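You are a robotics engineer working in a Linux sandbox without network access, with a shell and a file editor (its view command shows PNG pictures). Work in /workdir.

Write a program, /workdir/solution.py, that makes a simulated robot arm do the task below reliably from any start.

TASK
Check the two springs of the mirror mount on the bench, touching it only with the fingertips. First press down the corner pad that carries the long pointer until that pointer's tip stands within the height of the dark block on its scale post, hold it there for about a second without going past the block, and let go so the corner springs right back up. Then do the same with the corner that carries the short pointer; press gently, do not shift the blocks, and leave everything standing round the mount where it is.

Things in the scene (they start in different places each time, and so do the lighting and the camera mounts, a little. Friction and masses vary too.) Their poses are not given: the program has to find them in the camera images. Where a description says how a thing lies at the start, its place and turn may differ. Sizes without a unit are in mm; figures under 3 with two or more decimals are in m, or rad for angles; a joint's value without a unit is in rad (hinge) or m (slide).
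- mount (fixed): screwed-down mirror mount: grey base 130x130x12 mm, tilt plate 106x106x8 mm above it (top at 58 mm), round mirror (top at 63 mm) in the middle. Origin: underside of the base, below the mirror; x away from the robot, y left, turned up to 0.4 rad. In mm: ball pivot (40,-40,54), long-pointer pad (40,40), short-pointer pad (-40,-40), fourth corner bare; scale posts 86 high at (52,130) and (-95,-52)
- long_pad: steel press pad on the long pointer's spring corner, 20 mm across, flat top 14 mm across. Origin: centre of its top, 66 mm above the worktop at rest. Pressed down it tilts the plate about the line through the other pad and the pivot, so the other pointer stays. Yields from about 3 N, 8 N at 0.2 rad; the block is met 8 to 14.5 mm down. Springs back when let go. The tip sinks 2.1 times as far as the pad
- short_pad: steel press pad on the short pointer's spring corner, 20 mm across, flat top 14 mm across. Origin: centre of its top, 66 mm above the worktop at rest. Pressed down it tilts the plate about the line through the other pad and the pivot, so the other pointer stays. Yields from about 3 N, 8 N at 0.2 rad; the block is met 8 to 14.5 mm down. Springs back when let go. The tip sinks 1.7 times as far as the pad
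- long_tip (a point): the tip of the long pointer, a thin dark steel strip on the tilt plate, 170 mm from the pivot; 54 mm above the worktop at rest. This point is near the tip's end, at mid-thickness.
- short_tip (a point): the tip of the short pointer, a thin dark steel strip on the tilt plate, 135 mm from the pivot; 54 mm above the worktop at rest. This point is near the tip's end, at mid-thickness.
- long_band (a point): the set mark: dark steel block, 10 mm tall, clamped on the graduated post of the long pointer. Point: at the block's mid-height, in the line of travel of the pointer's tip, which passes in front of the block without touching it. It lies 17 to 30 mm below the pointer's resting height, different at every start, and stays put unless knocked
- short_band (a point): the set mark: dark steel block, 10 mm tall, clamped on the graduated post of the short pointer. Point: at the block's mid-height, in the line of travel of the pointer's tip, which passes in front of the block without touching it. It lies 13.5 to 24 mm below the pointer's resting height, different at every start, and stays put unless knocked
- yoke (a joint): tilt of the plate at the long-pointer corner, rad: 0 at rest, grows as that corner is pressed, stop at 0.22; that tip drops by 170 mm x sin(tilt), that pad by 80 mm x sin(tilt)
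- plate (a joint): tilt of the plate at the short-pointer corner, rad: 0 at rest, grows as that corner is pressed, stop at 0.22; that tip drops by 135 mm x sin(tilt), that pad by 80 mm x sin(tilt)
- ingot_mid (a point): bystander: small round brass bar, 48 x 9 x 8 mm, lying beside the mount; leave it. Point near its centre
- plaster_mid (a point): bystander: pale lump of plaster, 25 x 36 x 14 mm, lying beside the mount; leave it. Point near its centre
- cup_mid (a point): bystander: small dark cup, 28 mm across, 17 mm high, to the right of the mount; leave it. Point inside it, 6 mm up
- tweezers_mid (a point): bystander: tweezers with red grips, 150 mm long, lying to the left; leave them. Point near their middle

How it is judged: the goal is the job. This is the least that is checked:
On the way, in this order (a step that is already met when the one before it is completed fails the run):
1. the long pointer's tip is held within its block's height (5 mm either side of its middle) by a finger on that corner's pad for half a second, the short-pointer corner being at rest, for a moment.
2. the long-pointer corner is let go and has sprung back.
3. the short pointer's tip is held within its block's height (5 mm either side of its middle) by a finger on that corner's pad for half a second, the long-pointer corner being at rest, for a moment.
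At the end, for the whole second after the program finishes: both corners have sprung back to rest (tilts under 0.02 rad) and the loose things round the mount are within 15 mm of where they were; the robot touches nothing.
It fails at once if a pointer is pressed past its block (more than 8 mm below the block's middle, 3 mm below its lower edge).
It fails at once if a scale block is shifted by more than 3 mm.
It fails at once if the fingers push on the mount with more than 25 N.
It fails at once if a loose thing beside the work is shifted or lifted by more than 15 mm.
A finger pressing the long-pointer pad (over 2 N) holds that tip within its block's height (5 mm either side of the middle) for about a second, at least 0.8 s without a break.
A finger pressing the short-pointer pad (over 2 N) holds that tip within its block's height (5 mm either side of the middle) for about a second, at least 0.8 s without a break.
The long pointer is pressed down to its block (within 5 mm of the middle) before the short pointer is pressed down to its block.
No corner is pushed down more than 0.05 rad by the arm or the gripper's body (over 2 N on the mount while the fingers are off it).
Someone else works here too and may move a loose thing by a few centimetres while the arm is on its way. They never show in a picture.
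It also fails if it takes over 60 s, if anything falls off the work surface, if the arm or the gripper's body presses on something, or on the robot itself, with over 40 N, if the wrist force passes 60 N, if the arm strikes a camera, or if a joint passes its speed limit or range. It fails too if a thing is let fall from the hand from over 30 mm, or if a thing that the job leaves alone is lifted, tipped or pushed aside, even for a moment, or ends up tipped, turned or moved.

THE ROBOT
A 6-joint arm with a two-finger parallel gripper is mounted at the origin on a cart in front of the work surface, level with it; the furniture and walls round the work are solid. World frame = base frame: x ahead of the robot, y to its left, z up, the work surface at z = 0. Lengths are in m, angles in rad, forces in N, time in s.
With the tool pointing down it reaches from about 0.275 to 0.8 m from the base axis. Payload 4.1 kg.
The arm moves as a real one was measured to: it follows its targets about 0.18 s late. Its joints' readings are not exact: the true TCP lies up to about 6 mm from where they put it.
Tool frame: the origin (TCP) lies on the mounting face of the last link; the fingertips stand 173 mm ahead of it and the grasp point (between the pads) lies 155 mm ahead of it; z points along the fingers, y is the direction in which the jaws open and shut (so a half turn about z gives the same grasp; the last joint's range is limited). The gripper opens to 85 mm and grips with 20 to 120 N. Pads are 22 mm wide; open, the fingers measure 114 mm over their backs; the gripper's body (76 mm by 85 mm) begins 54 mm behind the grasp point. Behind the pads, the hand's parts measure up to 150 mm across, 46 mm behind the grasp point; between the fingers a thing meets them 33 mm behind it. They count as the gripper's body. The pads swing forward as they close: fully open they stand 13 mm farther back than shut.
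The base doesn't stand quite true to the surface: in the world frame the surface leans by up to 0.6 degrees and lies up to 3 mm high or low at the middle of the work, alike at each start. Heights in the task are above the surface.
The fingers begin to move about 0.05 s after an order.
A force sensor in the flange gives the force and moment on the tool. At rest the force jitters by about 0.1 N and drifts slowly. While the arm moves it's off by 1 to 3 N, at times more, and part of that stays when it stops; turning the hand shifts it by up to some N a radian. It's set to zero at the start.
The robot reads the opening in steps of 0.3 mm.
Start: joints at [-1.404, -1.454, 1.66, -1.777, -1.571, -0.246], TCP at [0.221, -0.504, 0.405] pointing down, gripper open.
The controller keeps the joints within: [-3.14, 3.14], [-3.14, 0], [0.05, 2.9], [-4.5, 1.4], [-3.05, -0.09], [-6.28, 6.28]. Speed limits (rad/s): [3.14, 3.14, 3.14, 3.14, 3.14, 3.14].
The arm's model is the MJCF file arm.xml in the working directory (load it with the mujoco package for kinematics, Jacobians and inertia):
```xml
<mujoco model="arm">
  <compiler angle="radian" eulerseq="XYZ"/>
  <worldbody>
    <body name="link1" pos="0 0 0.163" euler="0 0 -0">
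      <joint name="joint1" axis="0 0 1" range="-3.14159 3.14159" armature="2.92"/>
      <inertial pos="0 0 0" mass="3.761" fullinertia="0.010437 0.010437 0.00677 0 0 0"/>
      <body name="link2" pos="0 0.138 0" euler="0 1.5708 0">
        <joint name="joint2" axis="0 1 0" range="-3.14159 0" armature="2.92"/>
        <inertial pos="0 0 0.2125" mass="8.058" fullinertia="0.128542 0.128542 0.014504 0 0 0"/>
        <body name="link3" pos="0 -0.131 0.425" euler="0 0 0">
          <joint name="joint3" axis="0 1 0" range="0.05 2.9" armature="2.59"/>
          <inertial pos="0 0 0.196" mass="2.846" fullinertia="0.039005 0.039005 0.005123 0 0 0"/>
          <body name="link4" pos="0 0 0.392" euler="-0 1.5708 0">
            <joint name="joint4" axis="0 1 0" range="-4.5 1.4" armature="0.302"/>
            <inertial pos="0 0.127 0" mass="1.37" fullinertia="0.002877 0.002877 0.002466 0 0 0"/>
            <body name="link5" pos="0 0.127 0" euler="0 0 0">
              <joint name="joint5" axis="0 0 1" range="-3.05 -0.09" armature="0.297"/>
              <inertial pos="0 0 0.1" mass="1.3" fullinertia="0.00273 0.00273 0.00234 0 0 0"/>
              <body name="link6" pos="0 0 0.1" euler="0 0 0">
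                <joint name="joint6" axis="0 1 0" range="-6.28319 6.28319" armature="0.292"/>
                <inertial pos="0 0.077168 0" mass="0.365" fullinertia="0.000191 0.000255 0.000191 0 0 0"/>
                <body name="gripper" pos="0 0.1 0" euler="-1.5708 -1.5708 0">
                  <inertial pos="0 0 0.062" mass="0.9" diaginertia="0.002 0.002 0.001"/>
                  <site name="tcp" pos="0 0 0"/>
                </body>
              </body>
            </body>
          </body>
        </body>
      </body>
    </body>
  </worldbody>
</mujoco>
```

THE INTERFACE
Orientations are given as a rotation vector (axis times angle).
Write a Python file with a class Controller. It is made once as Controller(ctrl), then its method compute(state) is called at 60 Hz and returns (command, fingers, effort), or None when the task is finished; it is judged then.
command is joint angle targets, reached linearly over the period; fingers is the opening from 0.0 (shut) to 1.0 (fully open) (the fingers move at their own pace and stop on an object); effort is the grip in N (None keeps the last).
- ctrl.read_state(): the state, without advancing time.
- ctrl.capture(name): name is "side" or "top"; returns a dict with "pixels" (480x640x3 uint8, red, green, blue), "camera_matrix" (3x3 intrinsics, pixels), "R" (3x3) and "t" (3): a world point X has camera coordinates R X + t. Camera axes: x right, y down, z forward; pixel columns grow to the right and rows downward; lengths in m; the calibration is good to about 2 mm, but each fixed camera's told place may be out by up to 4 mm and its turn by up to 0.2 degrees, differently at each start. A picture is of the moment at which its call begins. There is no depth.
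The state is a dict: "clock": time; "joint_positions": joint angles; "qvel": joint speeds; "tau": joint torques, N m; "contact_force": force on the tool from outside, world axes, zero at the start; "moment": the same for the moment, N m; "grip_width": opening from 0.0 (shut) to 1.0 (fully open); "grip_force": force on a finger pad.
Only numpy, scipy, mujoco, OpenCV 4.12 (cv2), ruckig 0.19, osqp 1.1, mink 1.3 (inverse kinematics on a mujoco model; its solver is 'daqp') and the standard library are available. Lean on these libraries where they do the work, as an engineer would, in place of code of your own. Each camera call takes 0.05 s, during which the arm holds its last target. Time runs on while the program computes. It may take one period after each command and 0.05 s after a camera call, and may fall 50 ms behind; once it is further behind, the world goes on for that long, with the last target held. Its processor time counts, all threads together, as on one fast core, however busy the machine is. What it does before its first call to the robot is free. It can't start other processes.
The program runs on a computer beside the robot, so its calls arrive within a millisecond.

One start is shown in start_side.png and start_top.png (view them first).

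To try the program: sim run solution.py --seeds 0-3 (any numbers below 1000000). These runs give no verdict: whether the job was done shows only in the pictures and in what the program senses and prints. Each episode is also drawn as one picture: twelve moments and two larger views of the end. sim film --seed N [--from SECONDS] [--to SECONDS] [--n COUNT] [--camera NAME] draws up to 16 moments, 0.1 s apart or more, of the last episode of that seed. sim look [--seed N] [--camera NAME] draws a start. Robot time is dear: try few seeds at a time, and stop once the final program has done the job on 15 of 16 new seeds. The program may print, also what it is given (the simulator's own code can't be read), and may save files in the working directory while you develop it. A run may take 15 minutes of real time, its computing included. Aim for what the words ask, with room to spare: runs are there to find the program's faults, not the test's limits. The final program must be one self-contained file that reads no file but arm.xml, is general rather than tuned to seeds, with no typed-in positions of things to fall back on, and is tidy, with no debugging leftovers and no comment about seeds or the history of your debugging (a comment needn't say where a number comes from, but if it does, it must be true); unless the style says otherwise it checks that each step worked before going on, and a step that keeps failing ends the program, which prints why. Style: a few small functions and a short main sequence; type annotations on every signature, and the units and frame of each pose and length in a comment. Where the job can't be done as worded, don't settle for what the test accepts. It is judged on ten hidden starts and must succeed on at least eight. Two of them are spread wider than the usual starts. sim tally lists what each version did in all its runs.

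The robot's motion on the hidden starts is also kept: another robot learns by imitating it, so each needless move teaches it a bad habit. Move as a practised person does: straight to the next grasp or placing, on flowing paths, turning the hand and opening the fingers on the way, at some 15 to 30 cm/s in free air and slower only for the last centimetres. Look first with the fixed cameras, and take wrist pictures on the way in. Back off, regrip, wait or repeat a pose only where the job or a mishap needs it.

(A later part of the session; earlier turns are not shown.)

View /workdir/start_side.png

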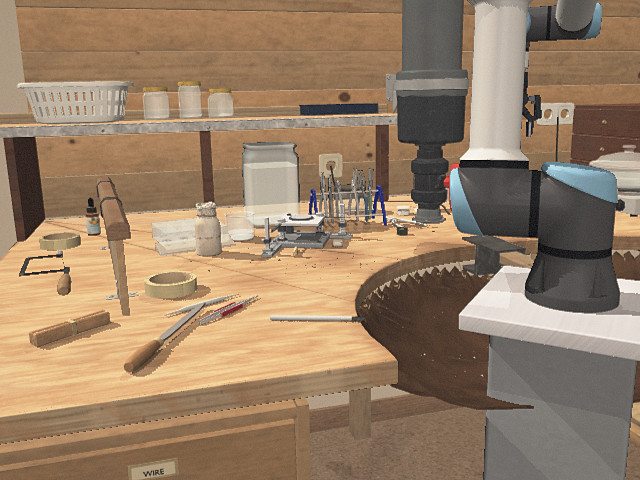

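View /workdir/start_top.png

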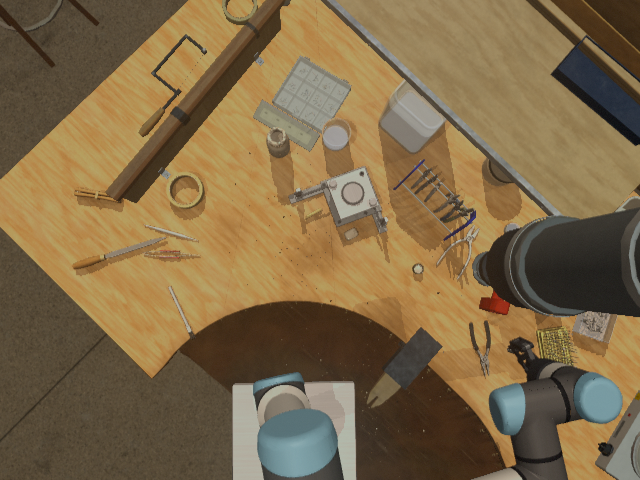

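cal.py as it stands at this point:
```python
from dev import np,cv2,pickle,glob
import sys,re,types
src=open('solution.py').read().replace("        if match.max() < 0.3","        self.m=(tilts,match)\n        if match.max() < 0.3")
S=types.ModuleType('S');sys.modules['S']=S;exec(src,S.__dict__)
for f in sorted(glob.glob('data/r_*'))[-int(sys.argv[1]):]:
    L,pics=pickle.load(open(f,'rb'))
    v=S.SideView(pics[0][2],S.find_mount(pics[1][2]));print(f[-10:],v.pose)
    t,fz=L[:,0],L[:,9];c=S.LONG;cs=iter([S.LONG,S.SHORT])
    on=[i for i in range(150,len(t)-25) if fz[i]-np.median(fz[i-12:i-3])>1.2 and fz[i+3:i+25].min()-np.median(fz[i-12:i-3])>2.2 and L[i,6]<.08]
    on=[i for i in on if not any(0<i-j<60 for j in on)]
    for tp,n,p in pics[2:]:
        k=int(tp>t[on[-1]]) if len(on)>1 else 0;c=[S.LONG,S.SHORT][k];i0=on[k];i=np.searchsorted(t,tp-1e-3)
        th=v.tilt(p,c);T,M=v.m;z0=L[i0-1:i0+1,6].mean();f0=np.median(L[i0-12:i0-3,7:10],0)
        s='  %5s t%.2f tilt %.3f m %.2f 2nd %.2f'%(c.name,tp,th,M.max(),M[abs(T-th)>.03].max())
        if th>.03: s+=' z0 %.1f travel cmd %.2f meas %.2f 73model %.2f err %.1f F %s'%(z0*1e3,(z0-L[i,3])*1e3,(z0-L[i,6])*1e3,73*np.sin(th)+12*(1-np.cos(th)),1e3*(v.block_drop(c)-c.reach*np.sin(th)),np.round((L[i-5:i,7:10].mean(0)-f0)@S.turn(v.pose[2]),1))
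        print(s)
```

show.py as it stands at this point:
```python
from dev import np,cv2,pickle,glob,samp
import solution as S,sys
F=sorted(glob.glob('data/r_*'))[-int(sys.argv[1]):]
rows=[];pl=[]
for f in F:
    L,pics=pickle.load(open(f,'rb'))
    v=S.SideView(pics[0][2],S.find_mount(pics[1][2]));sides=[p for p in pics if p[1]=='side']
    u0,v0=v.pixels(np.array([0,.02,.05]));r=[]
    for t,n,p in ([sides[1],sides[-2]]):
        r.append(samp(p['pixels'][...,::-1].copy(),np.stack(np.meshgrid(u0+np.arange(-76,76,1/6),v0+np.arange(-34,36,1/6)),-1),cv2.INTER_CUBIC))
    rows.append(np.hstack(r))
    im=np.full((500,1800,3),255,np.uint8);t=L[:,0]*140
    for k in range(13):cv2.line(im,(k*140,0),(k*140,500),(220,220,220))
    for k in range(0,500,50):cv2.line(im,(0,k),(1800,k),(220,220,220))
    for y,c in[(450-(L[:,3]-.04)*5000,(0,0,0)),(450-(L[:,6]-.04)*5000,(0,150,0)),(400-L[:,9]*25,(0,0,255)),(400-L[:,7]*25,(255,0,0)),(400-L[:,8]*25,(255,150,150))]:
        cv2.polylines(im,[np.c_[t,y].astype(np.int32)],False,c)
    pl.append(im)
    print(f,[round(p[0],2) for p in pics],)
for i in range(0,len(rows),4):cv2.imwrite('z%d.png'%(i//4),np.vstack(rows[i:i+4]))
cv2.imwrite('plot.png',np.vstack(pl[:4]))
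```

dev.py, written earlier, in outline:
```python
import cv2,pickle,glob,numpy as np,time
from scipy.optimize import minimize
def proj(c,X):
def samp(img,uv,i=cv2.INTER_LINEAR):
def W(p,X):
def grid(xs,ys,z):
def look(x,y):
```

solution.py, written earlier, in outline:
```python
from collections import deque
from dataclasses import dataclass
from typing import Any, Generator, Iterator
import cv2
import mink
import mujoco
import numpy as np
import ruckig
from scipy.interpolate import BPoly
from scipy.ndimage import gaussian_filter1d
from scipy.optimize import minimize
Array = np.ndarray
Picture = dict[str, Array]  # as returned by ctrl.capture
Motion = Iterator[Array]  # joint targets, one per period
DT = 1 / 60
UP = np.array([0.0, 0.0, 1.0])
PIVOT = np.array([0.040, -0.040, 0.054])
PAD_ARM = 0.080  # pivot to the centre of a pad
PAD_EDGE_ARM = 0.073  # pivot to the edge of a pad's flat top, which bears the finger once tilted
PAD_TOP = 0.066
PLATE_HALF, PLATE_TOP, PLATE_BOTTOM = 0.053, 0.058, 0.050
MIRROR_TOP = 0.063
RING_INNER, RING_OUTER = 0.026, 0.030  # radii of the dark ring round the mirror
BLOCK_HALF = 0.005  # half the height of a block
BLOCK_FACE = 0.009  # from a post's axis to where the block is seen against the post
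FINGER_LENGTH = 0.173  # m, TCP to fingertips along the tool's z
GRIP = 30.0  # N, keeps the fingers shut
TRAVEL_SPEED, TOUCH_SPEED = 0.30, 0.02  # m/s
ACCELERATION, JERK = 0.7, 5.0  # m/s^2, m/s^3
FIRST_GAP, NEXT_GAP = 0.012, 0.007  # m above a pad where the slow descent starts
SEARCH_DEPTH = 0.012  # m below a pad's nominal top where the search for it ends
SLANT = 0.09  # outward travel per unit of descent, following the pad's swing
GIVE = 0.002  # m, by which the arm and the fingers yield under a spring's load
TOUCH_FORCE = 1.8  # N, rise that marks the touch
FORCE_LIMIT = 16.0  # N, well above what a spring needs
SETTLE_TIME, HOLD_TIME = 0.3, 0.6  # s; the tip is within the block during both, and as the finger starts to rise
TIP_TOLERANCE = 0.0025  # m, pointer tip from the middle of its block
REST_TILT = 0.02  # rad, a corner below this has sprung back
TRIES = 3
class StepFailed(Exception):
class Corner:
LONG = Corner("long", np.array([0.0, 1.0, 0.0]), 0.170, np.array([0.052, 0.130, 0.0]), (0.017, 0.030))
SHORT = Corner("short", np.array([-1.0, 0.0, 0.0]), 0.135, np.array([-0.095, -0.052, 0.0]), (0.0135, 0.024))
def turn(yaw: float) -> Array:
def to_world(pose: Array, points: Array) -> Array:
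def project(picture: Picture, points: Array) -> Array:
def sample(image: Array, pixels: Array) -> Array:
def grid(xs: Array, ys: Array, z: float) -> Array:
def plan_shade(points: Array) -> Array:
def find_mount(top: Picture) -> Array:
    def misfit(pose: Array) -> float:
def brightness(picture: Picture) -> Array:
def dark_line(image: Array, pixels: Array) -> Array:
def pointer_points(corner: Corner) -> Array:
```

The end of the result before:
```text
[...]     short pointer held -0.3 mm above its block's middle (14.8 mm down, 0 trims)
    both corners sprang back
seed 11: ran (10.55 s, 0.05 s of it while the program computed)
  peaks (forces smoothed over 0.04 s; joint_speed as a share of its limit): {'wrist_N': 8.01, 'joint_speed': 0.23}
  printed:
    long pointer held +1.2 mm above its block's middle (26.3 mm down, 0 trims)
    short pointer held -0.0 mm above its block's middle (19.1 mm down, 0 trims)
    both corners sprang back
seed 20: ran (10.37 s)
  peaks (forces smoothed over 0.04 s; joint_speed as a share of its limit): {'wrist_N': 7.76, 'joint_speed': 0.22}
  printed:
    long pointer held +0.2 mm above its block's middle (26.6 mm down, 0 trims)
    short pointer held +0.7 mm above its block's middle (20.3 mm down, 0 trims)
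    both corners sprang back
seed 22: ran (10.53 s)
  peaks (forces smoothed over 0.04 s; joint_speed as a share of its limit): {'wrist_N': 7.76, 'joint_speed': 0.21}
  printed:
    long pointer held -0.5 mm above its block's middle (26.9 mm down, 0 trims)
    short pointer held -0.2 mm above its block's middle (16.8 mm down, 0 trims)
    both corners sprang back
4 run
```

```bash
cd /workdir; sim run solution.py --seeds 1000-1015 2>&1 | tee final.log | grep -v drawn; sim film --seed 1000 --from 4.9 --to 8.5 --n 2 --camera side
```

```text
seed 1000: ran (10.22 s)
  peaks (forces smoothed over 0.04 s; joint_speed as a share of its limit): {'wrist_N': 7.22, 'joint_speed': 0.24}
  printed:
    long pointer held -0.7 mm above its block's middle (21.7 mm down, 0 trims)
    short pointer held -1.1 mm above its block's middle (15.6 mm down, 0 trims)
    both corners sprang back
seed 1001: ran (9.78 s)
  peaks (forces smoothed over 0.04 s; joint_speed as a share of its limit): {'wrist_N': 6.84, 'joint_speed': 0.22}
  printed:
    long pointer held +0.5 mm above its block's middle (19.5 mm down, 0 trims)
    short pointer held -0.4 mm above its block's middle (14.7 mm down, 0 trims)
    both corners sprang back
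seed 1002: ran (9.7 s)
  peaks (forces smoothed over 0.04 s; joint_speed as a share of its limit): {'wrist_N': 6.8, 'joint_speed': 0.22}
  printed:
    long pointer held -0.5 mm above its block's middle (16.8 mm down, 0 trims)
    short pointer held -0.6 mm above its block's middle (12.1 mm down, 0 trims)
    both corners sprang back
seed 1003: ran (10.35 s)
  peaks (forces smoothed over 0.04 s; joint_speed as a share of its limit): {'wrist_N': 7.53, 'joint_speed': 0.22}
  printed:
    long pointer held -1.1 mm above its block's middle (18.9 mm down, 0 trims)
    short pointer held -0.6 mm above its block's middle (19.3 mm down, 0 trims)
    both corners sprang back
seed 1004: ran (10.67 s, 0.06 s of it while the program computed)
  peaks (forces smoothed over 0.04 s; joint_speed as a share of its limit): {'wrist_N': 8.43, 'joint_speed': 0.22}
  printed:
    long pointer held +1.2 mm above its block's middle (29.0 mm down, 0 trims)
    short pointer held +0.4 mm above its block's middle (19.5 mm down, 0 trims)
    both corners sprang back
seed 1005: ran (10.48 s)
  peaks (forces smoothed over 0.04 s; joint_speed as a share of its limit): {'wrist_N': 8.25, 'joint_speed': 0.23}
  printed:
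    long pointer held +1.2 mm above its block's middle (29.3 mm down, 0 trims)
    short pointer held +0.2 mm above its block's middle (20.1 mm down, 0 trims)
    both corners sprang back
seed 1006: ran (10.15 s)
  peaks (forces smoothed over 0.04 s; joint_speed as a share of its limit): {'wrist_N': 7.42, 'joint_speed': 0.22}
  printed:
    long pointer held -0.1 mm above its block's middle (17.5 mm down, 0 trims)
    short pointer held -0.0 mm above its block's middle (18.0 mm down, 0 trims)
    both corners sprang back
seed 1007: ran (10.72 s)
  peaks (forces smoothed over 0.04 s; joint_speed as a share of its limit): {'wrist_N': 8.37, 'joint_speed': 0.23}
  printed:
    long pointer held +1.3 mm above its block's middle (27.7 mm down, 0 trims)
    short pointer held +0.1 mm above its block's middle (18.9 mm down, 0 trims)
    both corners sprang back
seed 1008: ran (10.5 s)
  peaks (forces smoothed over 0.04 s; joint_speed as a share of its limit): {'wrist_N': 8.26, 'joint_speed': 0.25}
  printed:
    long pointer held +1.4 mm above its block's middle (29.2 mm down, 0 trims)
    short pointer held -0.8 mm above its block's middle (16.4 mm down, 0 trims)
    both corners sprang back
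seed 1009: ran (10.85 s)
  peaks (forces smoothed over 0.04 s; joint_speed as a share of its limit): {'wrist_N': 7.94, 'joint_speed': 0.24}
  printed:
    long pointer held -0.0 mm above its block's middle (25.4 mm down, 0 trims)
    short pointer held -0.4 mm above its block's middle (20.3 mm down, 0 trims)
    both corners sprang back
seed 1010: ran (10.87 s)
  peaks (forces smoothed over 0.04 s; joint_speed as a share of its limit): {'wrist_N': 7.89, 'joint_speed': 0.24}
  printed:
    long pointer held +1.4 mm above its block's middle (28.1 mm down, 0 trims)
    short pointer held -0.1 mm above its block's middle (20.1 mm down, 0 trims)
    both corners sprang back
seed 1011: ran (10.48 s)
  peaks (forces smoothed over 0.04 s; joint_speed as a share of its limit): {'wrist_N': 8.47, 'joint_speed': 0.22}
  printed:
    long pointer held +1.3 mm above its block's middle (28.4 mm down, 0 trims)
    short pointer held -0.9 mm above its block's middle (15.0 mm down, 0 trims)
    both corners sprang back
seed 1012: ran (10.65 s)
  peaks (forces smoothed over 0.04 s; joint_speed as a share of its limit): {'wrist_N': 7.16, 'joint_speed': 0.24}
  printed:
    long pointer held -0.9 mm above its block's middle (22.8 mm down, 0 trims)
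    short pointer held -2.3 mm above its block's middle (15.2 mm down, 0 trims)
    both corners sprang back
seed 1013: ran (10.88 s)
  peaks (forces smoothed over 0.04 s; joint_speed as a share of its limit): {'wrist_N': 8.0, 'joint_speed': 0.22}
  printed:
    long pointer held +1.4 mm above its block's middle (28.1 mm down, 0 trims)
    short pointer held +1.1 mm above its block's middle (23.1 mm down, 0 trims)
    both corners sprang back
seed 1014: ran (8.45 s)
  peaks (forces smoothed over 0.04 s; joint_speed as a share of its limit): {'wrist_N': 6.6, 'joint_speed': 0.23}
  printed:
    stopped: the long pointer does not settle at its block
seed 1015: ran (10.57 s)
  peaks (forces smoothed over 0.04 s; joint_speed as a share of its limit): {'wrist_N': 7.75, 'joint_speed': 0.24}
  printed:
    long pointer held +1.0 mm above its block's middle (26.4 mm down, 0 trims)
    short pointer held +1.3 mm above its block's middle (18.8 mm down, 0 trims)
    both corners sprang back
16 run
picture: /workdir/pics/part_0_1000.png
```

```bash
cd /workdir; cat solution.py wrap.txt > t.py; sim run t.py --seeds 1014 | grep -v drawn; python cal.py 1; python show.py 1; python - <<'E'
from dev import np,cv2,pickle,glob,samp
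import solution as S
L,pics=pickle.load(open(sorted(glob.glob('data/r_*'))[-1],'rb'));v=S.SideView(pics[0][2],S.find_mount(pics[1][2]));print(v.shift,v.block_drop(S.LONG),v.block_drop(S.SHORT))
u0,v0=v.pixels(np.array([0,.02,.05]))
T=[samp(p['pixels'][...,::-1].copy(),np.stack(np.meshgrid(u0+np.arange(-76,76,1/6),v0+np.arange(-34,36,1/6)),-1),cv2.INTER_CUBIC) for t,n,p in pics if n=='side']
T+=[T[0]*0]*6
cv2.imwrite('z.png',np.vstack([np.hstack(T[i:i+2]) for i in(0,2,4)]))
E
```

View /workdir/z.png

View /workdir/plot.png

View /workdir/pics/part_0_1000.png

```text
seed 1014: ran (8.45 s)
  peaks (forces smoothed over 0.04 s; joint_speed as a share of its limit): {'wrist_N': 6.6, 'joint_speed': 0.23}
  printed:
    stopped: the long pointer does not settle at its block
1 run
931825.pkl [ 0.6141 -0.058   0.3948]
   long t4.58 tilt 0.142 m 0.40 2nd 0.40 z0 65.3 travel cmd 10.41 meas 9.73 73model 10.45 err -4.7 F [-1.   0.9  6.7]
   long t5.17 tilt 0.082 m 0.49 2nd 0.41 z0 65.3 travel cmd 8.41 meas 7.97 73model 6.02 err 5.5 F [-1.3  1.   5.6]
   long t5.75 tilt 0.150 m 0.41 2nd 0.41 z0 65.3 travel cmd 10.55 meas 9.91 73model 11.04 err -6.0 F [-1.1  0.6  6.1]
   long t6.35 tilt 0.078 m 0.50 2nd 0.43 z0 65.3 travel cmd 7.97 meas 7.56 73model 5.72 err 6.2 F [-1.1  0.4  5.1]
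data/r_1799217931825.pkl [0.0, 0.05, 4.58, 5.17, 5.75, 6.35]
[1.   0.45] 0.019399999999999938 0.016600000000000028
```

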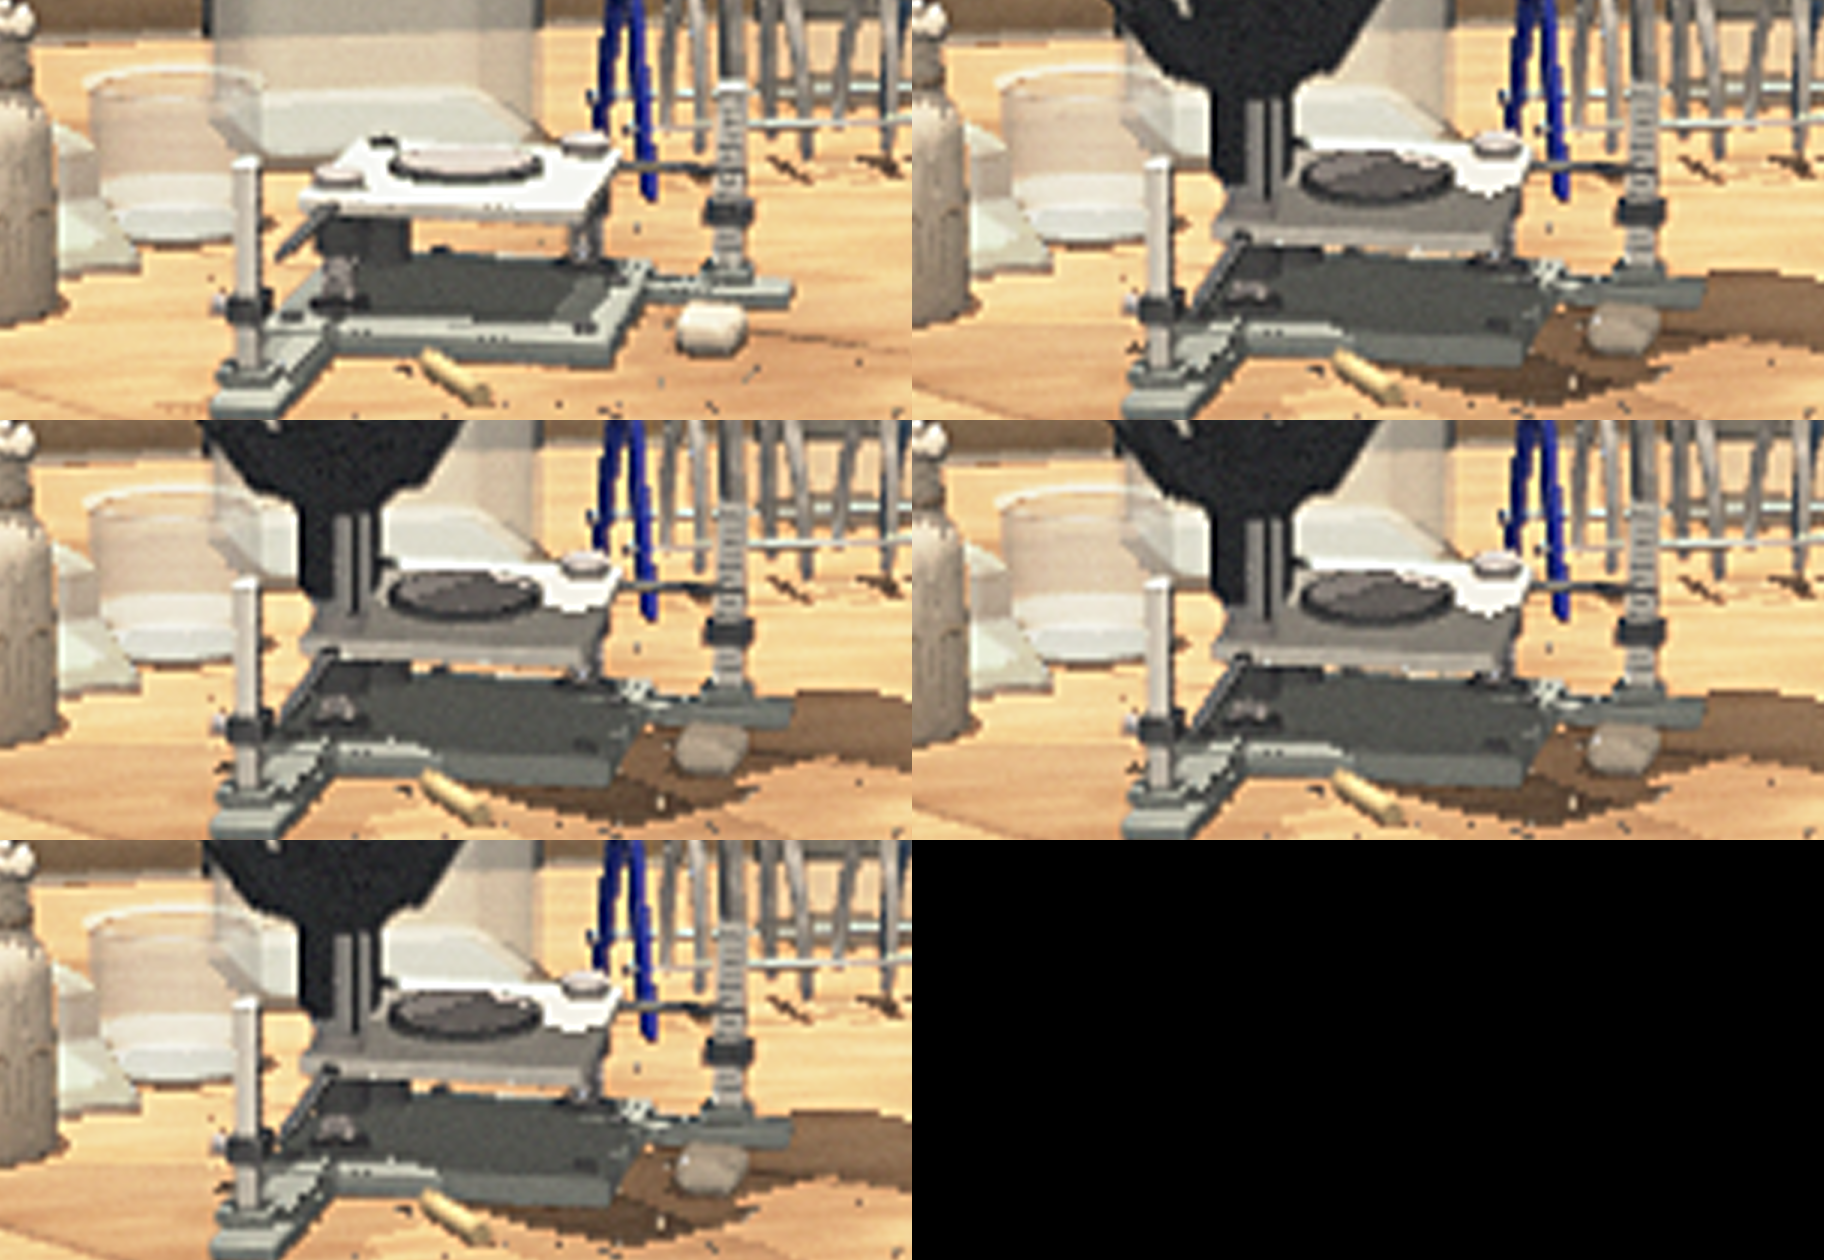

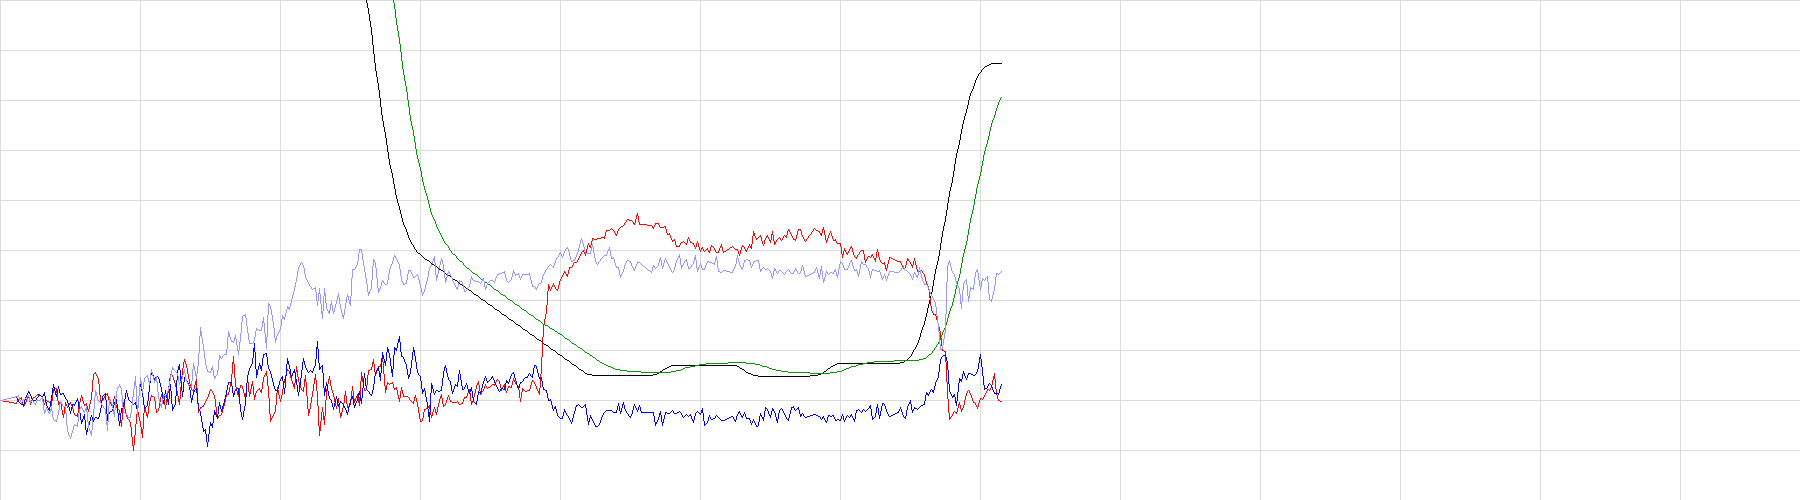

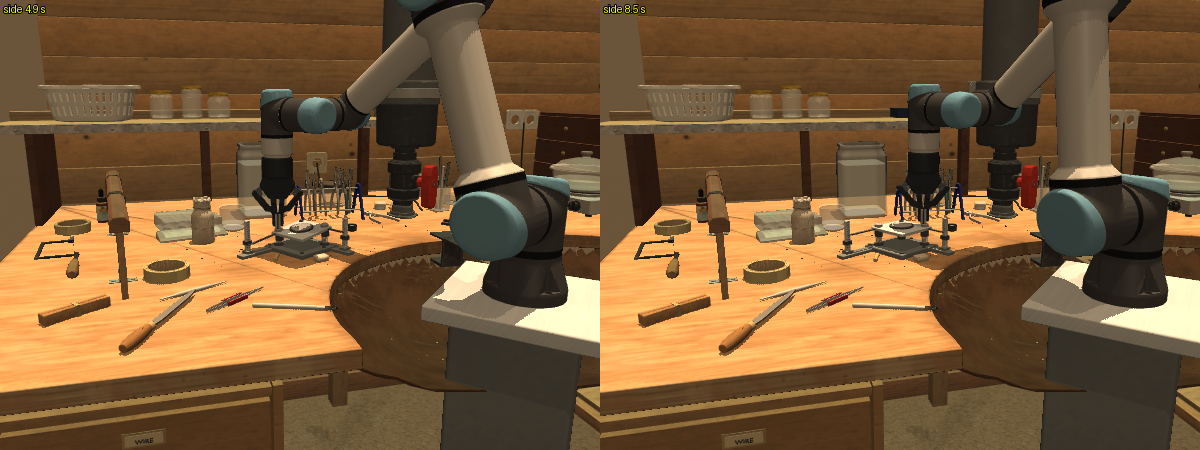

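```bash
cd /workdir; cat > exp.py <<'E'
from dev import np,cv2,pickle,glob
import solution as S
from solution import *
cases=[]
for f in sorted(glob.glob('data/r_*')):
    L,pics=pickle.load(open(f,'rb'));v=S.SideView(pics[0][2],S.find_mount(pics[1][2]));t,fz=L[:,0],L[:,9]
    on=[i for i in range(150,len(t)-25) if fz[i]-np.median(fz[i-12:i-3])>1.2 and fz[i+3:i+25].min()-np.median(fz[i-12:i-3])>2.2 and L[i,6]<.08]
    on=[i for i in on if not any(0<i-j<60 for j in on)]
    for tp,n,p in pics[2:]:
        k=int(tp>t[on[-1]]) if len(on)>1 else 0;c=[S.LONG,S.SHORT][k];i0=on[k];i=np.searchsorted(t,tp-1e-3)
        tr=L[i0-1:i0+1,6].mean()-L[i,3]
        cases.append((f[-10:-4],v,pics[0][2],p,c,max((tr-.002)/.0738,0)))
tilts=np.arange(-.03,.24,.002)
def feats(p,mode):
    rgb=p['pixels'].astype(np.float32)+10;b=lambda x:cv2.GaussianBlur(x,(0,0),.6);dy=lambda x:cv2.Sobel(x,-1,0,1,ksize=1)
    g=b(rgb.mean(2));ch=b((rgb[...,0]-rgb[...,2])/rgb.sum(2))
    return dict(g=lambda:np.tanh(dy(g)/120),l=lambda:dy(np.log(g)),c=lambda:dy(ch),b=lambda:dy(np.log(b(rgb[...,2]))),B=lambda:dy(b(rgb[...,2].copy())),r=lambda:cv2.Sobel(np.log(g),-1,0,2,ksize=3))[mode]()
def curve(v,p0,p,c,mode,part):
    rim=lambda z:np.vstack([np.linspace([-.053,.053,z],[*e,z],16) for e in((.02,.053),(-.053,-.02))])
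    P=dict(p=pointer_points(c),r=v.ring,t=rim(.058),b=rim(.05));X=np.vstack([P[k] for k in part])
    X=(X+np.array([-.002,0,.002])[:,None,None]*UP).reshape(-1,3)
    a=sample(feats(p0,mode),v.pixels(X));b=sample(feats(p,mode),v.pixels(tilted(X,c,tilts)))
    return b@a/np.linalg.norm(a)/np.linalg.norm(b,axis=1)
V={'cur':[('g','prtb')],'B':[('B','prtb')],'b':[('b','prtb')],'c':[('c','ptb')],'l+c':[('l','prtb'),('c','ptb')],'B+c':[('B','prtb'),('c','ptb')],'b+c':[('b','prtb'),('c','ptb')],'l pr+c':[('l','pr'),('c','ptb')],'r':[('r','pr')],'r+b+c':[('r','pr'),('b','prtb'),('c','ptb')]}
print(' '*19,*['%-15s'%k for k in V])
for n,v,p0,p,c,e in cases:
    o=[]
    for k,terms in V.items():
        m=np.mean([curve(v,p0,p,c,*x) for x in terms],0);th=tilts[m.argmax()]
        o.append('%+4.1f %.2f/%.2f '%((th-e)*c.reach*1e3,m.max(),m[abs(tilts-th)>.025].max()))
    print(n,'%5s %.3f '%(c.name,e),*o)
E
python exp.py
```

```text
                    cur             B               b               c               l+c             B+c             b+c             l pr+c          r               r+b+c          
974071  long 0.100  -0.7 0.72/0.51  -0.7 0.75/0.56  -1.0 0.72/0.52  +0.7 0.52/0.46  +0.3 0.61/0.19  +0.3 0.62/0.23  +0.3 0.60/0.23  +0.3 0.68/0.20  -0.7 0.85/0.51  -0.0 0.68/0.30 
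974071  long 0.129  -0.5 0.72/0.53  -0.8 0.76/0.58  -1.2 0.73/0.53  +0.5 0.50/0.35  +0.2 0.60/0.22  +0.2 0.62/0.26  +0.2 0.60/0.26  +0.2 0.67/0.25  -1.2 0.83/0.50  -0.5 0.67/0.30 
974071  long 0.000  +0.3 0.76/0.43  +0.7 0.71/0.49  +0.0 0.77/0.51  +0.0 1.00/0.07  +0.0 0.90/0.24  +0.0 0.85/0.29  +0.0 0.88/0.27  +0.0 0.95/0.24  -0.3 0.80/0.41  +0.0 0.85/0.30 
974071 short 0.075  +1.0 0.73/0.41  +0.4 0.69/0.56  +0.1 0.72/0.52  +1.5 0.80/0.14  +1.5 0.77/0.23  +1.5 0.74/0.26  +1.5 0.74/0.28  +1.5 0.85/0.26  +0.7 0.86/0.39  +1.0 0.77/0.31 
974071 short 0.097  +0.4 0.67/0.37  +0.1 0.64/0.52  -0.4 0.66/0.49  +1.5 0.79/0.22  +1.2 0.73/0.19  +1.2 0.70/0.25  +1.2 0.70/0.23  +1.2 0.83/0.23  +0.4 0.82/0.31  +0.7 0.73/0.27 
974071 short 0.000  -0.3 0.77/0.40  -0.3 0.67/0.55  -0.5 0.73/0.53  +0.0 0.99/0.09  +0.0 0.89/0.29  +0.0 0.83/0.32  +0.0 0.86/0.33  -0.3 0.93/0.25  -1.1 0.85/0.34  -0.5 0.84/0.31 
974897  long 0.093  +0.2 0.79/0.47  +0.2 0.80/0.59  +0.2 0.85/0.55  -15.8 0.45/0.36  +0.2 0.60/0.22  +0.5 0.58/0.28  +0.2 0.61/0.26  +0.2 0.65/0.22  +0.5 0.92/0.26  +0.5 0.71/0.28 
974897  long 0.115  -0.1 0.78/0.45  -0.1 0.79/0.57  -0.4 0.84/0.55  -19.5 0.42/0.36  +0.6 0.58/0.21  +0.6 0.57/0.28  +0.6 0.58/0.25  +0.3 0.63/0.24  +0.3 0.92/0.32  +0.3 0.70/0.26 
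974897  long 0.000  +0.0 0.98/0.63  +0.0 0.98/0.71  +0.0 0.98/0.65  +0.0 1.00/0.56  +0.0 0.99/0.57  +0.0 0.99/0.63  +0.0 0.99/0.61  +0.0 0.98/0.52  +0.0 0.98/0.30  +0.0 0.99/0.50 
974897 short 0.144  +0.8 0.87/0.61  +0.6 0.93/0.74  +0.6 0.88/0.64  +0.3 0.43/0.37  +0.8 0.63/0.34  +0.3 0.68/0.43  +0.6 0.66/0.37  +0.8 0.67/0.32  +0.3 0.87/0.52  +0.3 0.73/0.43 
974897 short 0.165  +0.5 0.84/0.60  -0.1 0.93/0.74  +0.2 0.87/0.64  +1.0 0.40/0.19  +0.7 0.61/0.27  +0.7 0.66/0.38  +0.7 0.63/0.34  +0.7 0.64/0.26  -0.1 0.90/0.51  +0.5 0.72/0.36 
974897 short 0.000  +0.0 0.99/0.76  +0.0 0.98/0.78  +0.0 0.98/0.74  +0.0 1.00/0.73  +0.0 0.99/0.71  +0.0 0.99/0.74  +0.0 0.99/0.72  +0.0 0.98/0.68  +0.0 0.99/0.52  +0.0 0.99/0.65 
160109  long 0.180  -1.7 0.45/0.26  -1.7 0.49/0.34  -2.0 0.55/0.36  +0.0 0.63/0.26  -0.3 0.56/0.22  -0.3 0.55/0.26  -0.3 0.57/0.23  -0.6 0.69/0.17  -2.0 0.85/0.49  -1.0 0.65/0.25 
160109  long 0.000  +0.0 0.91/0.50  +0.0 0.90/0.61  +0.0 0.92/0.58  +0.0 1.00/0.21  +0.0 0.97/0.35  +0.0 0.95/0.41  +0.0 0.96/0.39  +0.0 0.99/0.33  +0.0 0.99/0.37  +0.0 0.97/0.39 
160109 short 0.118  -0.5 0.63/0.49  +0.3 0.77/0.63  -0.3 0.62/0.47  -13.8 0.66/0.43  -1.6 0.48/0.36  -1.3 0.57/0.38  -1.3 0.51/0.31  -1.6 0.47/0.43  +2.7 0.79/0.48  -0.3 0.50/0.37 
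160109 short 0.000  +0.0 0.91/0.66  +0.0 0.90/0.70  +0.0 0.91/0.71  +0.0 0.98/0.43  +0.0 0.96/0.56  +0.0 0.94/0.56  +0.0 0.95/0.57  +0.0 0.98/0.58  -0.5 0.96/0.29  -0.3 0.95/0.41 
166140  long 0.171  -1.5 0.85/0.40  -1.5 0.82/0.46  -1.5 0.85/0.45  -0.8 0.49/0.13  -1.2 0.66/0.16  -1.2 0.65/0.18  -1.2 0.67/0.20  -1.2 0.70/0.14  -1.5 0.90/0.22  -1.2 0.74/0.22 
166140  long 0.000  +0.0 0.95/0.45  +0.0 0.91/0.53  +0.0 0.95/0.51  +0.0 0.95/0.42  +0.0 0.96/0.46  +0.0 0.93/0.45  +0.0 0.95/0.47  +0.0 0.97/0.40  +0.0 0.96/0.28  +0.0 0.95/0.36 
166140 short 0.135  +0.1 0.90/0.50  -0.1 0.89/0.58  -0.1 0.91/0.54  +0.7 0.49/0.34  +0.1 0.70/0.40  +0.1 0.69/0.41  +0.1 0.70/0.42  +0.1 0.72/0.37  +0.1 0.94/0.29  +0.1 0.78/0.33 
166140 short 0.000  +0.0 0.95/0.50  +0.0 0.90/0.52  +0.0 0.94/0.54  +0.0 0.94/0.53  +0.0 0.95/0.54  +0.0 0.92/0.52  +0.0 0.94/0.53  +0.0 0.95/0.49  +0.0 0.94/0.28  +0.0 0.94/0.41 
167126  long 0.159  -0.5 0.82/0.53  -0.5 0.89/0.70  -0.5 0.84/0.66  +0.2 0.65/0.26  -0.1 0.72/0.22  +0.2 0.76/0.27  +0.2 0.74/0.25  -0.1 0.76/0.19  -0.1 0.87/0.39  -0.1 0.78/0.27 
167126  long 0.000  +0.0 0.99/0.66  +0.0 0.99/0.74  +0.0 0.99/0.71  +0.0 1.00/0.27  +0.0 1.00/0.45  +0.0 1.00/0.50  +0.0 1.00/0.49  +0.0 1.00/0.42  +0.0 0.99/0.30  +0.0 0.99/0.43 
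167126 short 0.171  -1.0 0.80/0.64  -1.2 0.91/0.75  -1.5 0.87/0.71  +0.1 0.77/0.14  -0.2 0.77/0.36  -0.2 0.83/0.43  -0.2 0.80/0.42  -0.2 0.79/0.35  -1.0 0.86/0.46  -0.4 0.82/0.42 
167126 short 0.000  +0.0 1.00/0.64  +0.0 1.00/0.75  +0.0 1.00/0.73  +0.0 1.00/0.25  +0.0 1.00/0.43  +0.0 1.00/0.50  +0.0 1.00/0.48  +0.0 1.00/0.38  +0.0 1.00/0.37  +0.0 1.00/0.45 
171491  long 0.127  +0.8 0.65/0.29  +0.8 0.67/0.41  +0.5 0.75/0.46  +1.5 0.55/0.31  +0.8 0.63/0.21  +1.1 0.61/0.23  +0.8 0.64/0.25  +0.8 0.68/0.22  -0.2 0.85/0.29  +0.5 0.70/0.25 
171491  long 0.000  +0.0 0.96/0.58  +0.0 0.96/0.66  +0.0 0.97/0.62  +0.0 0.99/0.46  +0.0 0.98/0.51  +0.0 0.97/0.56  +0.0 0.98/0.54  +0.0 0.98/0.49  +0.0 0.99/0.13  +0.0 0.98/0.40 
171491 short 0.172  -1.9 0.89/0.61  -1.9 0.92/0.71  -2.2 0.90/0.63  -1.4 0.78/0.23  -1.6 0.83/0.38  -1.6 0.85/0.48  -1.6 0.84/0.42  -1.6 0.86/0.36  -1.9 0.92/0.47  -1.6 0.86/0.42 
171491 short 0.190  -2.5 0.88/0.60  -2.8 0.91/0.72  -2.8 0.90/0.61  -1.7 0.76/0.25  -2.2 0.81/0.41  -2.0 0.83/0.46  -2.2 0.82/0.44  -2.2 0.84/0.38  -2.5 0.92/0.44  -2.2 0.85/0.42 
171491 short 0.000  -0.3 0.96/0.64  +0.0 0.96/0.71  -0.3 0.95/0.63  +0.0 0.99/0.38  +0.0 0.98/0.45  +0.0 0.97/0.54  +0.0 0.97/0.49  +0.0 0.98/0.41  -0.5 0.94/0.44  -0.3 0.96/0.48 
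441963  long 0.157  -0.1 0.84/0.52  -0.1 0.86/0.61  -0.1 0.80/0.55  +0.5 0.72/0.29  +0.5 0.76/0.20  +0.5 0.78/0.27  +0.5 0.76/0.24  +0.5 0.79/0.20  +0.2 0.82/0.53  +0.5 0.78/0.32 
441963  long 0.000  +0.0 0.85/0.45  +0.0 0.78/0.53  -0.3 0.80/0.51  +0.0 0.99/0.12  +0.0 0.92/0.27  +0.0 0.88/0.32  +0.0 0.89/0.30  +0.0 0.92/0.22  -0.3 0.81/0.33  -0.3 0.86/0.34 
441963 short 0.155  -1.2 0.76/0.34  -1.2 0.69/0.39  -1.2 0.78/0.42  -1.7 0.65/0.46  -1.5 0.73/0.24  -1.5 0.66/0.24  -1.5 0.71/0.27  -1.5 0.78/0.21  -1.2 0.88/0.56  -1.2 0.76/0.25 
441963 short 0.000  +0.0 0.89/0.42  -0.3 0.85/0.54  -0.3 0.89/0.50  +0.0 0.99/0.23  +0.0 0.95/0.34  +0.0 0.92/0.38  +0.0 0.94/0.37  +0.0 0.97/0.30  +0.0 0.97/0.26  +0.0 0.95/0.28 
446881  long 0.163  -0.1 0.53/0.33  +1.2 0.59/0.42  +0.9 0.62/0.45  -3.9 0.46/0.36  -0.8 0.49/0.39  +0.2 0.47/0.42  -0.1 0.49/0.43  -0.8 0.63/0.44  -0.1 0.89/0.55  -0.1 0.62/0.47 
446881  long 0.000  +0.0 0.97/0.59  +0.0 0.96/0.64  +0.0 0.96/0.60  +0.3 0.98/0.73  +0.0 0.97/0.62  +0.0 0.97/0.64  +0.0 0.97/0.62  +0.0 0.98/0.58  +0.0 0.99/0.36  +0.0 0.98/0.53 
446881 short 0.129  -0.4 0.84/0.66  -0.4 0.91/0.76  -0.6 0.88/0.71  -0.4 0.48/0.17  -0.4 0.65/0.37  -0.4 0.70/0.44  -0.4 0.68/0.40  -0.4 0.68/0.37  -0.4 0.88/0.70  -0.4 0.75/0.50 
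446881 short 0.000  +0.0 0.98/0.71  +0.0 0.97/0.77  -0.3 0.97/0.74  +0.0 0.98/0.42  +0.0 0.97/0.55  +0.0 0.97/0.56  +0.0 0.97/0.56  -0.3 0.98/0.52  -0.3 0.94/0.64  -0.3 0.96/0.58 
453938  long 0.155  -1.2 0.87/0.65  -1.5 0.90/0.71  -1.5 0.88/0.69  -0.2 0.63/0.33  -0.2 0.74/0.39  -0.5 0.76/0.41  -0.5 0.74/0.40  -0.5 0.74/0.33  -0.8 0.84/0.62  -0.5 0.78/0.44 
453938  long 0.000  +0.0 1.00/0.69  +0.0 1.00/0.72  +0.0 1.00/0.69  +0.0 1.00/0.44  +0.0 1.00/0.55  +0.0 1.00/0.58  +0.0 1.00/0.57  +0.0 1.00/0.53  +0.0 1.00/0.64  +0.0 1.00/0.56 
453938 short 0.146  -0.8 0.94/0.72  -0.8 0.95/0.80  -0.5 0.94/0.75  -0.2 0.80/0.18  -0.2 0.86/0.43  -0.2 0.88/0.48  -0.2 0.87/0.47  -0.5 0.88/0.42  -0.5 0.92/0.62  -0.2 0.89/0.49 
453938 short 0.000  +0.0 1.00/0.66  +0.0 1.00/0.76  +0.0 1.00/0.73  +0.0 1.00/0.30  +0.0 1.00/0.47  +0.0 1.00/0.52  +0.0 1.00/0.51  +0.0 1.00/0.42  +0.0 1.00/0.52  +0.0 1.00/0.50 
466197  long 0.137  -0.4 0.55/0.32  +0.2 0.59/0.45  -0.8 0.64/0.45  -0.1 0.81/0.27  -0.1 0.72/0.17  +0.2 0.70/0.22  -0.1 0.73/0.23  -0.1 0.86/0.24  -0.4 0.90/0.44  -0.1 0.78/0.29 
466197  long 0.000  +0.0 0.97/0.52  +0.0 0.96/0.64  +0.0 0.97/0.60  +0.0 0.99/0.24  +0.0 0.98/0.37  +0.0 0.97/0.44  +0.0 0.98/0.42  +0.0 0.98/0.33  +0.0 0.99/0.42  +0.0 0.98/0.37 
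466197 short 0.109  +0.3 0.83/0.58  +0.3 0.88/0.73  +0.3 0.86/0.64  +1.2 0.84/0.33  +0.9 0.83/0.38  +1.2 0.86/0.48  +0.9 0.84/0.44  +0.9 0.88/0.40  +0.3 0.94/0.49  +0.6 0.87/0.46 
466197 short 0.000  -0.3 0.97/0.60  -0.3 0.96/0.75  -0.3 0.96/0.66  +0.0 0.99/0.45  +0.0 0.98/0.49  +0.0 0.98/0.58  +0.0 0.97/0.54  +0.0 0.98/0.47  -0.5 0.94/0.50  -0.3 0.95/0.53 
931825  long 0.114  +4.8 0.41/0.40  +3.4 0.50/0.46  -0.3 0.56/0.53  -21.1 0.54/0.37  -2.0 0.34/0.19  -1.7 0.30/0.28  -1.7 0.36/0.20  -1.7 0.48/0.26  +0.0 0.84/0.52  -1.3 0.51/0.35 
931825  long 0.087  -0.8 0.49/0.43  +1.9 0.53/0.48  -0.5 0.64/0.57  -18.2 0.54/0.40  -0.8 0.51/0.24  -0.5 0.46/0.26  -0.8 0.52/0.28  -0.5 0.61/0.32  +0.9 0.86/0.54  -0.2 0.62/0.38 
931825  long 0.116  +5.1 0.42/0.41  +3.8 0.50/0.47  -0.7 0.57/0.54  -21.4 0.53/0.38  -1.7 0.35/0.19  -1.7 0.32/0.28  -1.7 0.37/0.20  -1.7 0.50/0.27  +0.4 0.87/0.51  -0.7 0.52/0.33 
931825  long 0.081  -0.2 0.51/0.44  +2.9 0.54/0.50  +0.2 0.66/0.59  -17.8 0.54/0.46  -0.2 0.55/0.26  -0.2 0.49/0.27  -0.2 0.56/0.28  -0.2 0.65/0.35  +1.2 0.86/0.56  +0.2 0.65/0.40
```

```bash
cd /workdir; python - <<'E'
s=open('exp.py').read()
a=s.index("V={");b=s.index("\n",a)
s=s[:a]+"V={'r':[('r','pr')],'r all':[('r','prtb')],'rb':[('R','pr')],'rb all':[('R','prtb')],'r+b':[('r','pr'),('b','prtb')],'rrbc':[('r','pr'),('r','pr'),('b','prtb'),('c','ptb')],'r sep':[('r','p'),('r','r')],'r+c':[('r','pr'),('c','ptb')]}"+s[b:]
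s=s.replace("return dict(g=","return dict(R=lambda:cv2.Sobel(np.log(b(rgb[...,2].copy())),-1,0,2,ksize=3),g=")
s=s.replace("for n,v,p0,p,c,e in cases:","for n,v,p0,p,c,e in cases:\n    if e==0: continue")
open('exp.py','w').write(s)
E
python exp.py
```

```text
                    r               r all           rb              rb all          r+b             rrbc            r sep           r+c            
974071  long 0.100  -0.7 0.85/0.51  -1.0 0.65/0.34  -0.7 0.81/0.48  -0.7 0.64/0.36  -1.0 0.79/0.51  -0.0 0.72/0.37  -1.0 0.88/0.49  +0.3 0.67/0.22 
974071  long 0.129  -1.2 0.83/0.50  -0.8 0.66/0.38  -1.2 0.79/0.49  -0.8 0.67/0.41  -1.2 0.78/0.49  -0.5 0.71/0.37  -1.5 0.84/0.45  +0.2 0.65/0.28 
974071 short 0.075  +0.7 0.86/0.39  +0.7 0.79/0.35  +0.1 0.79/0.43  +0.1 0.70/0.39  +0.7 0.79/0.43  +1.0 0.79/0.31  +0.7 0.90/0.47  +1.0 0.81/0.23 
974071 short 0.097  +0.4 0.82/0.31  +0.4 0.75/0.26  -0.4 0.75/0.38  -0.4 0.67/0.34  +0.4 0.74/0.37  +0.7 0.75/0.26  +0.4 0.87/0.38  +0.7 0.77/0.19 
974897  long 0.093  +0.5 0.92/0.26  +0.5 0.86/0.26  +0.5 0.92/0.35  +0.5 0.86/0.33  +0.5 0.88/0.41  +0.5 0.76/0.27  +0.5 0.92/0.34  +0.5 0.64/0.32 
974897  long 0.115  +0.3 0.92/0.32  -0.1 0.85/0.24  +0.3 0.92/0.38  +0.3 0.86/0.35  -0.1 0.88/0.42  +0.3 0.75/0.27  +0.3 0.92/0.38  +0.6 0.63/0.37 
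974897 short 0.144  +0.3 0.87/0.52  +0.3 0.82/0.47  +0.0 0.86/0.57  +0.3 0.83/0.50  +0.3 0.87/0.60  +0.3 0.76/0.45  +0.3 0.87/0.49  +0.3 0.65/0.31 
974897 short 0.165  -0.1 0.90/0.51  -0.1 0.85/0.46  -0.3 0.90/0.57  -0.3 0.86/0.52  -0.1 0.89/0.59  +0.2 0.76/0.42  +0.2 0.93/0.48  +0.5 0.64/0.24 
160109  long 0.180  -2.0 0.85/0.49  -2.0 0.68/0.37  -2.0 0.83/0.51  -2.0 0.66/0.39  -2.0 0.70/0.42  -1.3 0.70/0.31  -2.0 0.79/0.38  -0.6 0.71/0.29 
160109 short 0.118  +2.7 0.79/0.48  +2.4 0.71/0.48  +3.0 0.77/0.55  +2.7 0.70/0.54  +2.2 0.66/0.52  +1.4 0.54/0.44  +3.0 0.75/0.31  -0.3 0.44/0.42 
166140  long 0.171  -1.5 0.90/0.22  -1.5 0.86/0.23  -1.5 0.90/0.32  -1.5 0.86/0.30  -1.5 0.88/0.33  -1.5 0.78/0.20  -1.5 0.93/0.17  -1.2 0.69/0.09 
166140 short 0.135  +0.1 0.94/0.29  +0.1 0.89/0.26  +0.1 0.94/0.30  -0.1 0.89/0.32  +0.1 0.92/0.39  +0.1 0.82/0.32  +0.1 0.95/0.32  +0.1 0.71/0.25 
167126  long 0.159  -0.1 0.87/0.39  -0.1 0.77/0.34  -0.1 0.85/0.49  -0.1 0.79/0.43  -0.1 0.86/0.53  -0.1 0.80/0.30  -0.1 0.84/0.09  -0.1 0.75/0.10 
167126 short 0.171  -1.0 0.86/0.46  -1.0 0.75/0.40  -1.0 0.85/0.50  -0.7 0.79/0.46  -1.2 0.86/0.60  -0.7 0.82/0.45  -1.0 0.70/0.34  -0.4 0.80/0.31 
171491  long 0.127  -0.2 0.85/0.29  -0.2 0.76/0.30  -0.2 0.87/0.34  +0.1 0.75/0.28  +0.1 0.80/0.33  +0.1 0.74/0.21  -0.2 0.91/0.27  +0.5 0.68/0.30 
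171491 short 0.172  -1.9 0.92/0.47  -1.9 0.86/0.41  -1.9 0.87/0.51  -1.9 0.83/0.45  -1.9 0.91/0.53  -1.9 0.88/0.46  -1.9 0.93/0.27  -1.6 0.85/0.34 
171491 short 0.190  -2.5 0.92/0.44  -2.5 0.85/0.40  -2.8 0.89/0.50  -2.8 0.83/0.46  -2.5 0.90/0.51  -2.2 0.87/0.41  -2.5 0.93/0.30  -2.2 0.83/0.36 
441963  long 0.157  +0.2 0.82/0.53  +0.2 0.76/0.41  +0.5 0.79/0.55  -0.1 0.72/0.47  +0.2 0.81/0.52  +0.5 0.79/0.36  -0.1 0.74/0.35  +0.5 0.77/0.23 
441963 short 0.155  -1.2 0.88/0.56  -1.2 0.79/0.44  -1.2 0.88/0.53  -1.2 0.74/0.41  -1.2 0.83/0.32  -1.2 0.79/0.22  -1.2 0.89/0.56  -1.2 0.76/0.20 
446881  long 0.163  -0.1 0.89/0.55  -0.1 0.68/0.43  -0.1 0.90/0.57  -0.1 0.71/0.43  +0.2 0.75/0.51  -0.1 0.69/0.49  -0.1 0.88/0.41  -0.5 0.63/0.48 
446881 short 0.129  -0.4 0.88/0.70  -0.1 0.86/0.57  -0.9 0.89/0.70  -0.6 0.86/0.61  -0.4 0.88/0.70  -0.4 0.78/0.55  -0.4 0.84/0.45  -0.4 0.68/0.41 
453938  long 0.155  -0.8 0.84/0.62  -0.8 0.82/0.54  -1.5 0.84/0.69  -1.2 0.81/0.57  -1.2 0.86/0.65  -0.5 0.79/0.48  -1.2 0.73/0.50  -0.5 0.73/0.35 
453938 short 0.146  -0.5 0.92/0.62  -0.2 0.88/0.47  -0.2 0.91/0.63  -0.2 0.88/0.48  -0.5 0.93/0.68  -0.2 0.90/0.51  -0.8 0.93/0.51  -0.2 0.86/0.38 
466197  long 0.137  -0.4 0.90/0.44  +0.2 0.66/0.32  -0.4 0.90/0.50  +0.2 0.69/0.34  -0.8 0.77/0.48  -0.4 0.81/0.36  -0.8 0.89/0.32  -0.1 0.85/0.23 
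466197 short 0.109  +0.3 0.94/0.49  +0.3 0.85/0.44  +0.1 0.92/0.61  +0.1 0.83/0.57  +0.3 0.90/0.57  +0.6 0.89/0.46  +0.3 0.95/0.26  +0.6 0.88/0.38 
931825  long 0.114  +0.0 0.84/0.52  -0.3 0.58/0.32  +0.0 0.82/0.50  +0.4 0.59/0.33  +0.0 0.70/0.52  -1.0 0.59/0.41  -1.7 0.56/0.45  -1.3 0.48/0.34 
931825  long 0.087  +0.9 0.86/0.54  +1.2 0.67/0.33  +1.2 0.85/0.47  +1.5 0.65/0.35  +0.9 0.75/0.54  +0.2 0.68/0.42  +0.2 0.62/0.48  -0.2 0.61/0.29 
931825  long 0.116  +0.4 0.87/0.51  -0.3 0.59/0.35  +0.0 0.85/0.54  +0.4 0.59/0.32  +0.0 0.72/0.54  -0.7 0.61/0.41  -1.3 0.63/0.46  -1.0 0.50/0.33 
931825  long 0.081  +1.2 0.86/0.56  +1.5 0.67/0.34  +1.5 0.85/0.48  +2.2 0.67/0.40  +1.2 0.76/0.55  +0.5 0.70/0.44  +0.2 0.61/0.44  +0.2 0.64/0.30
```

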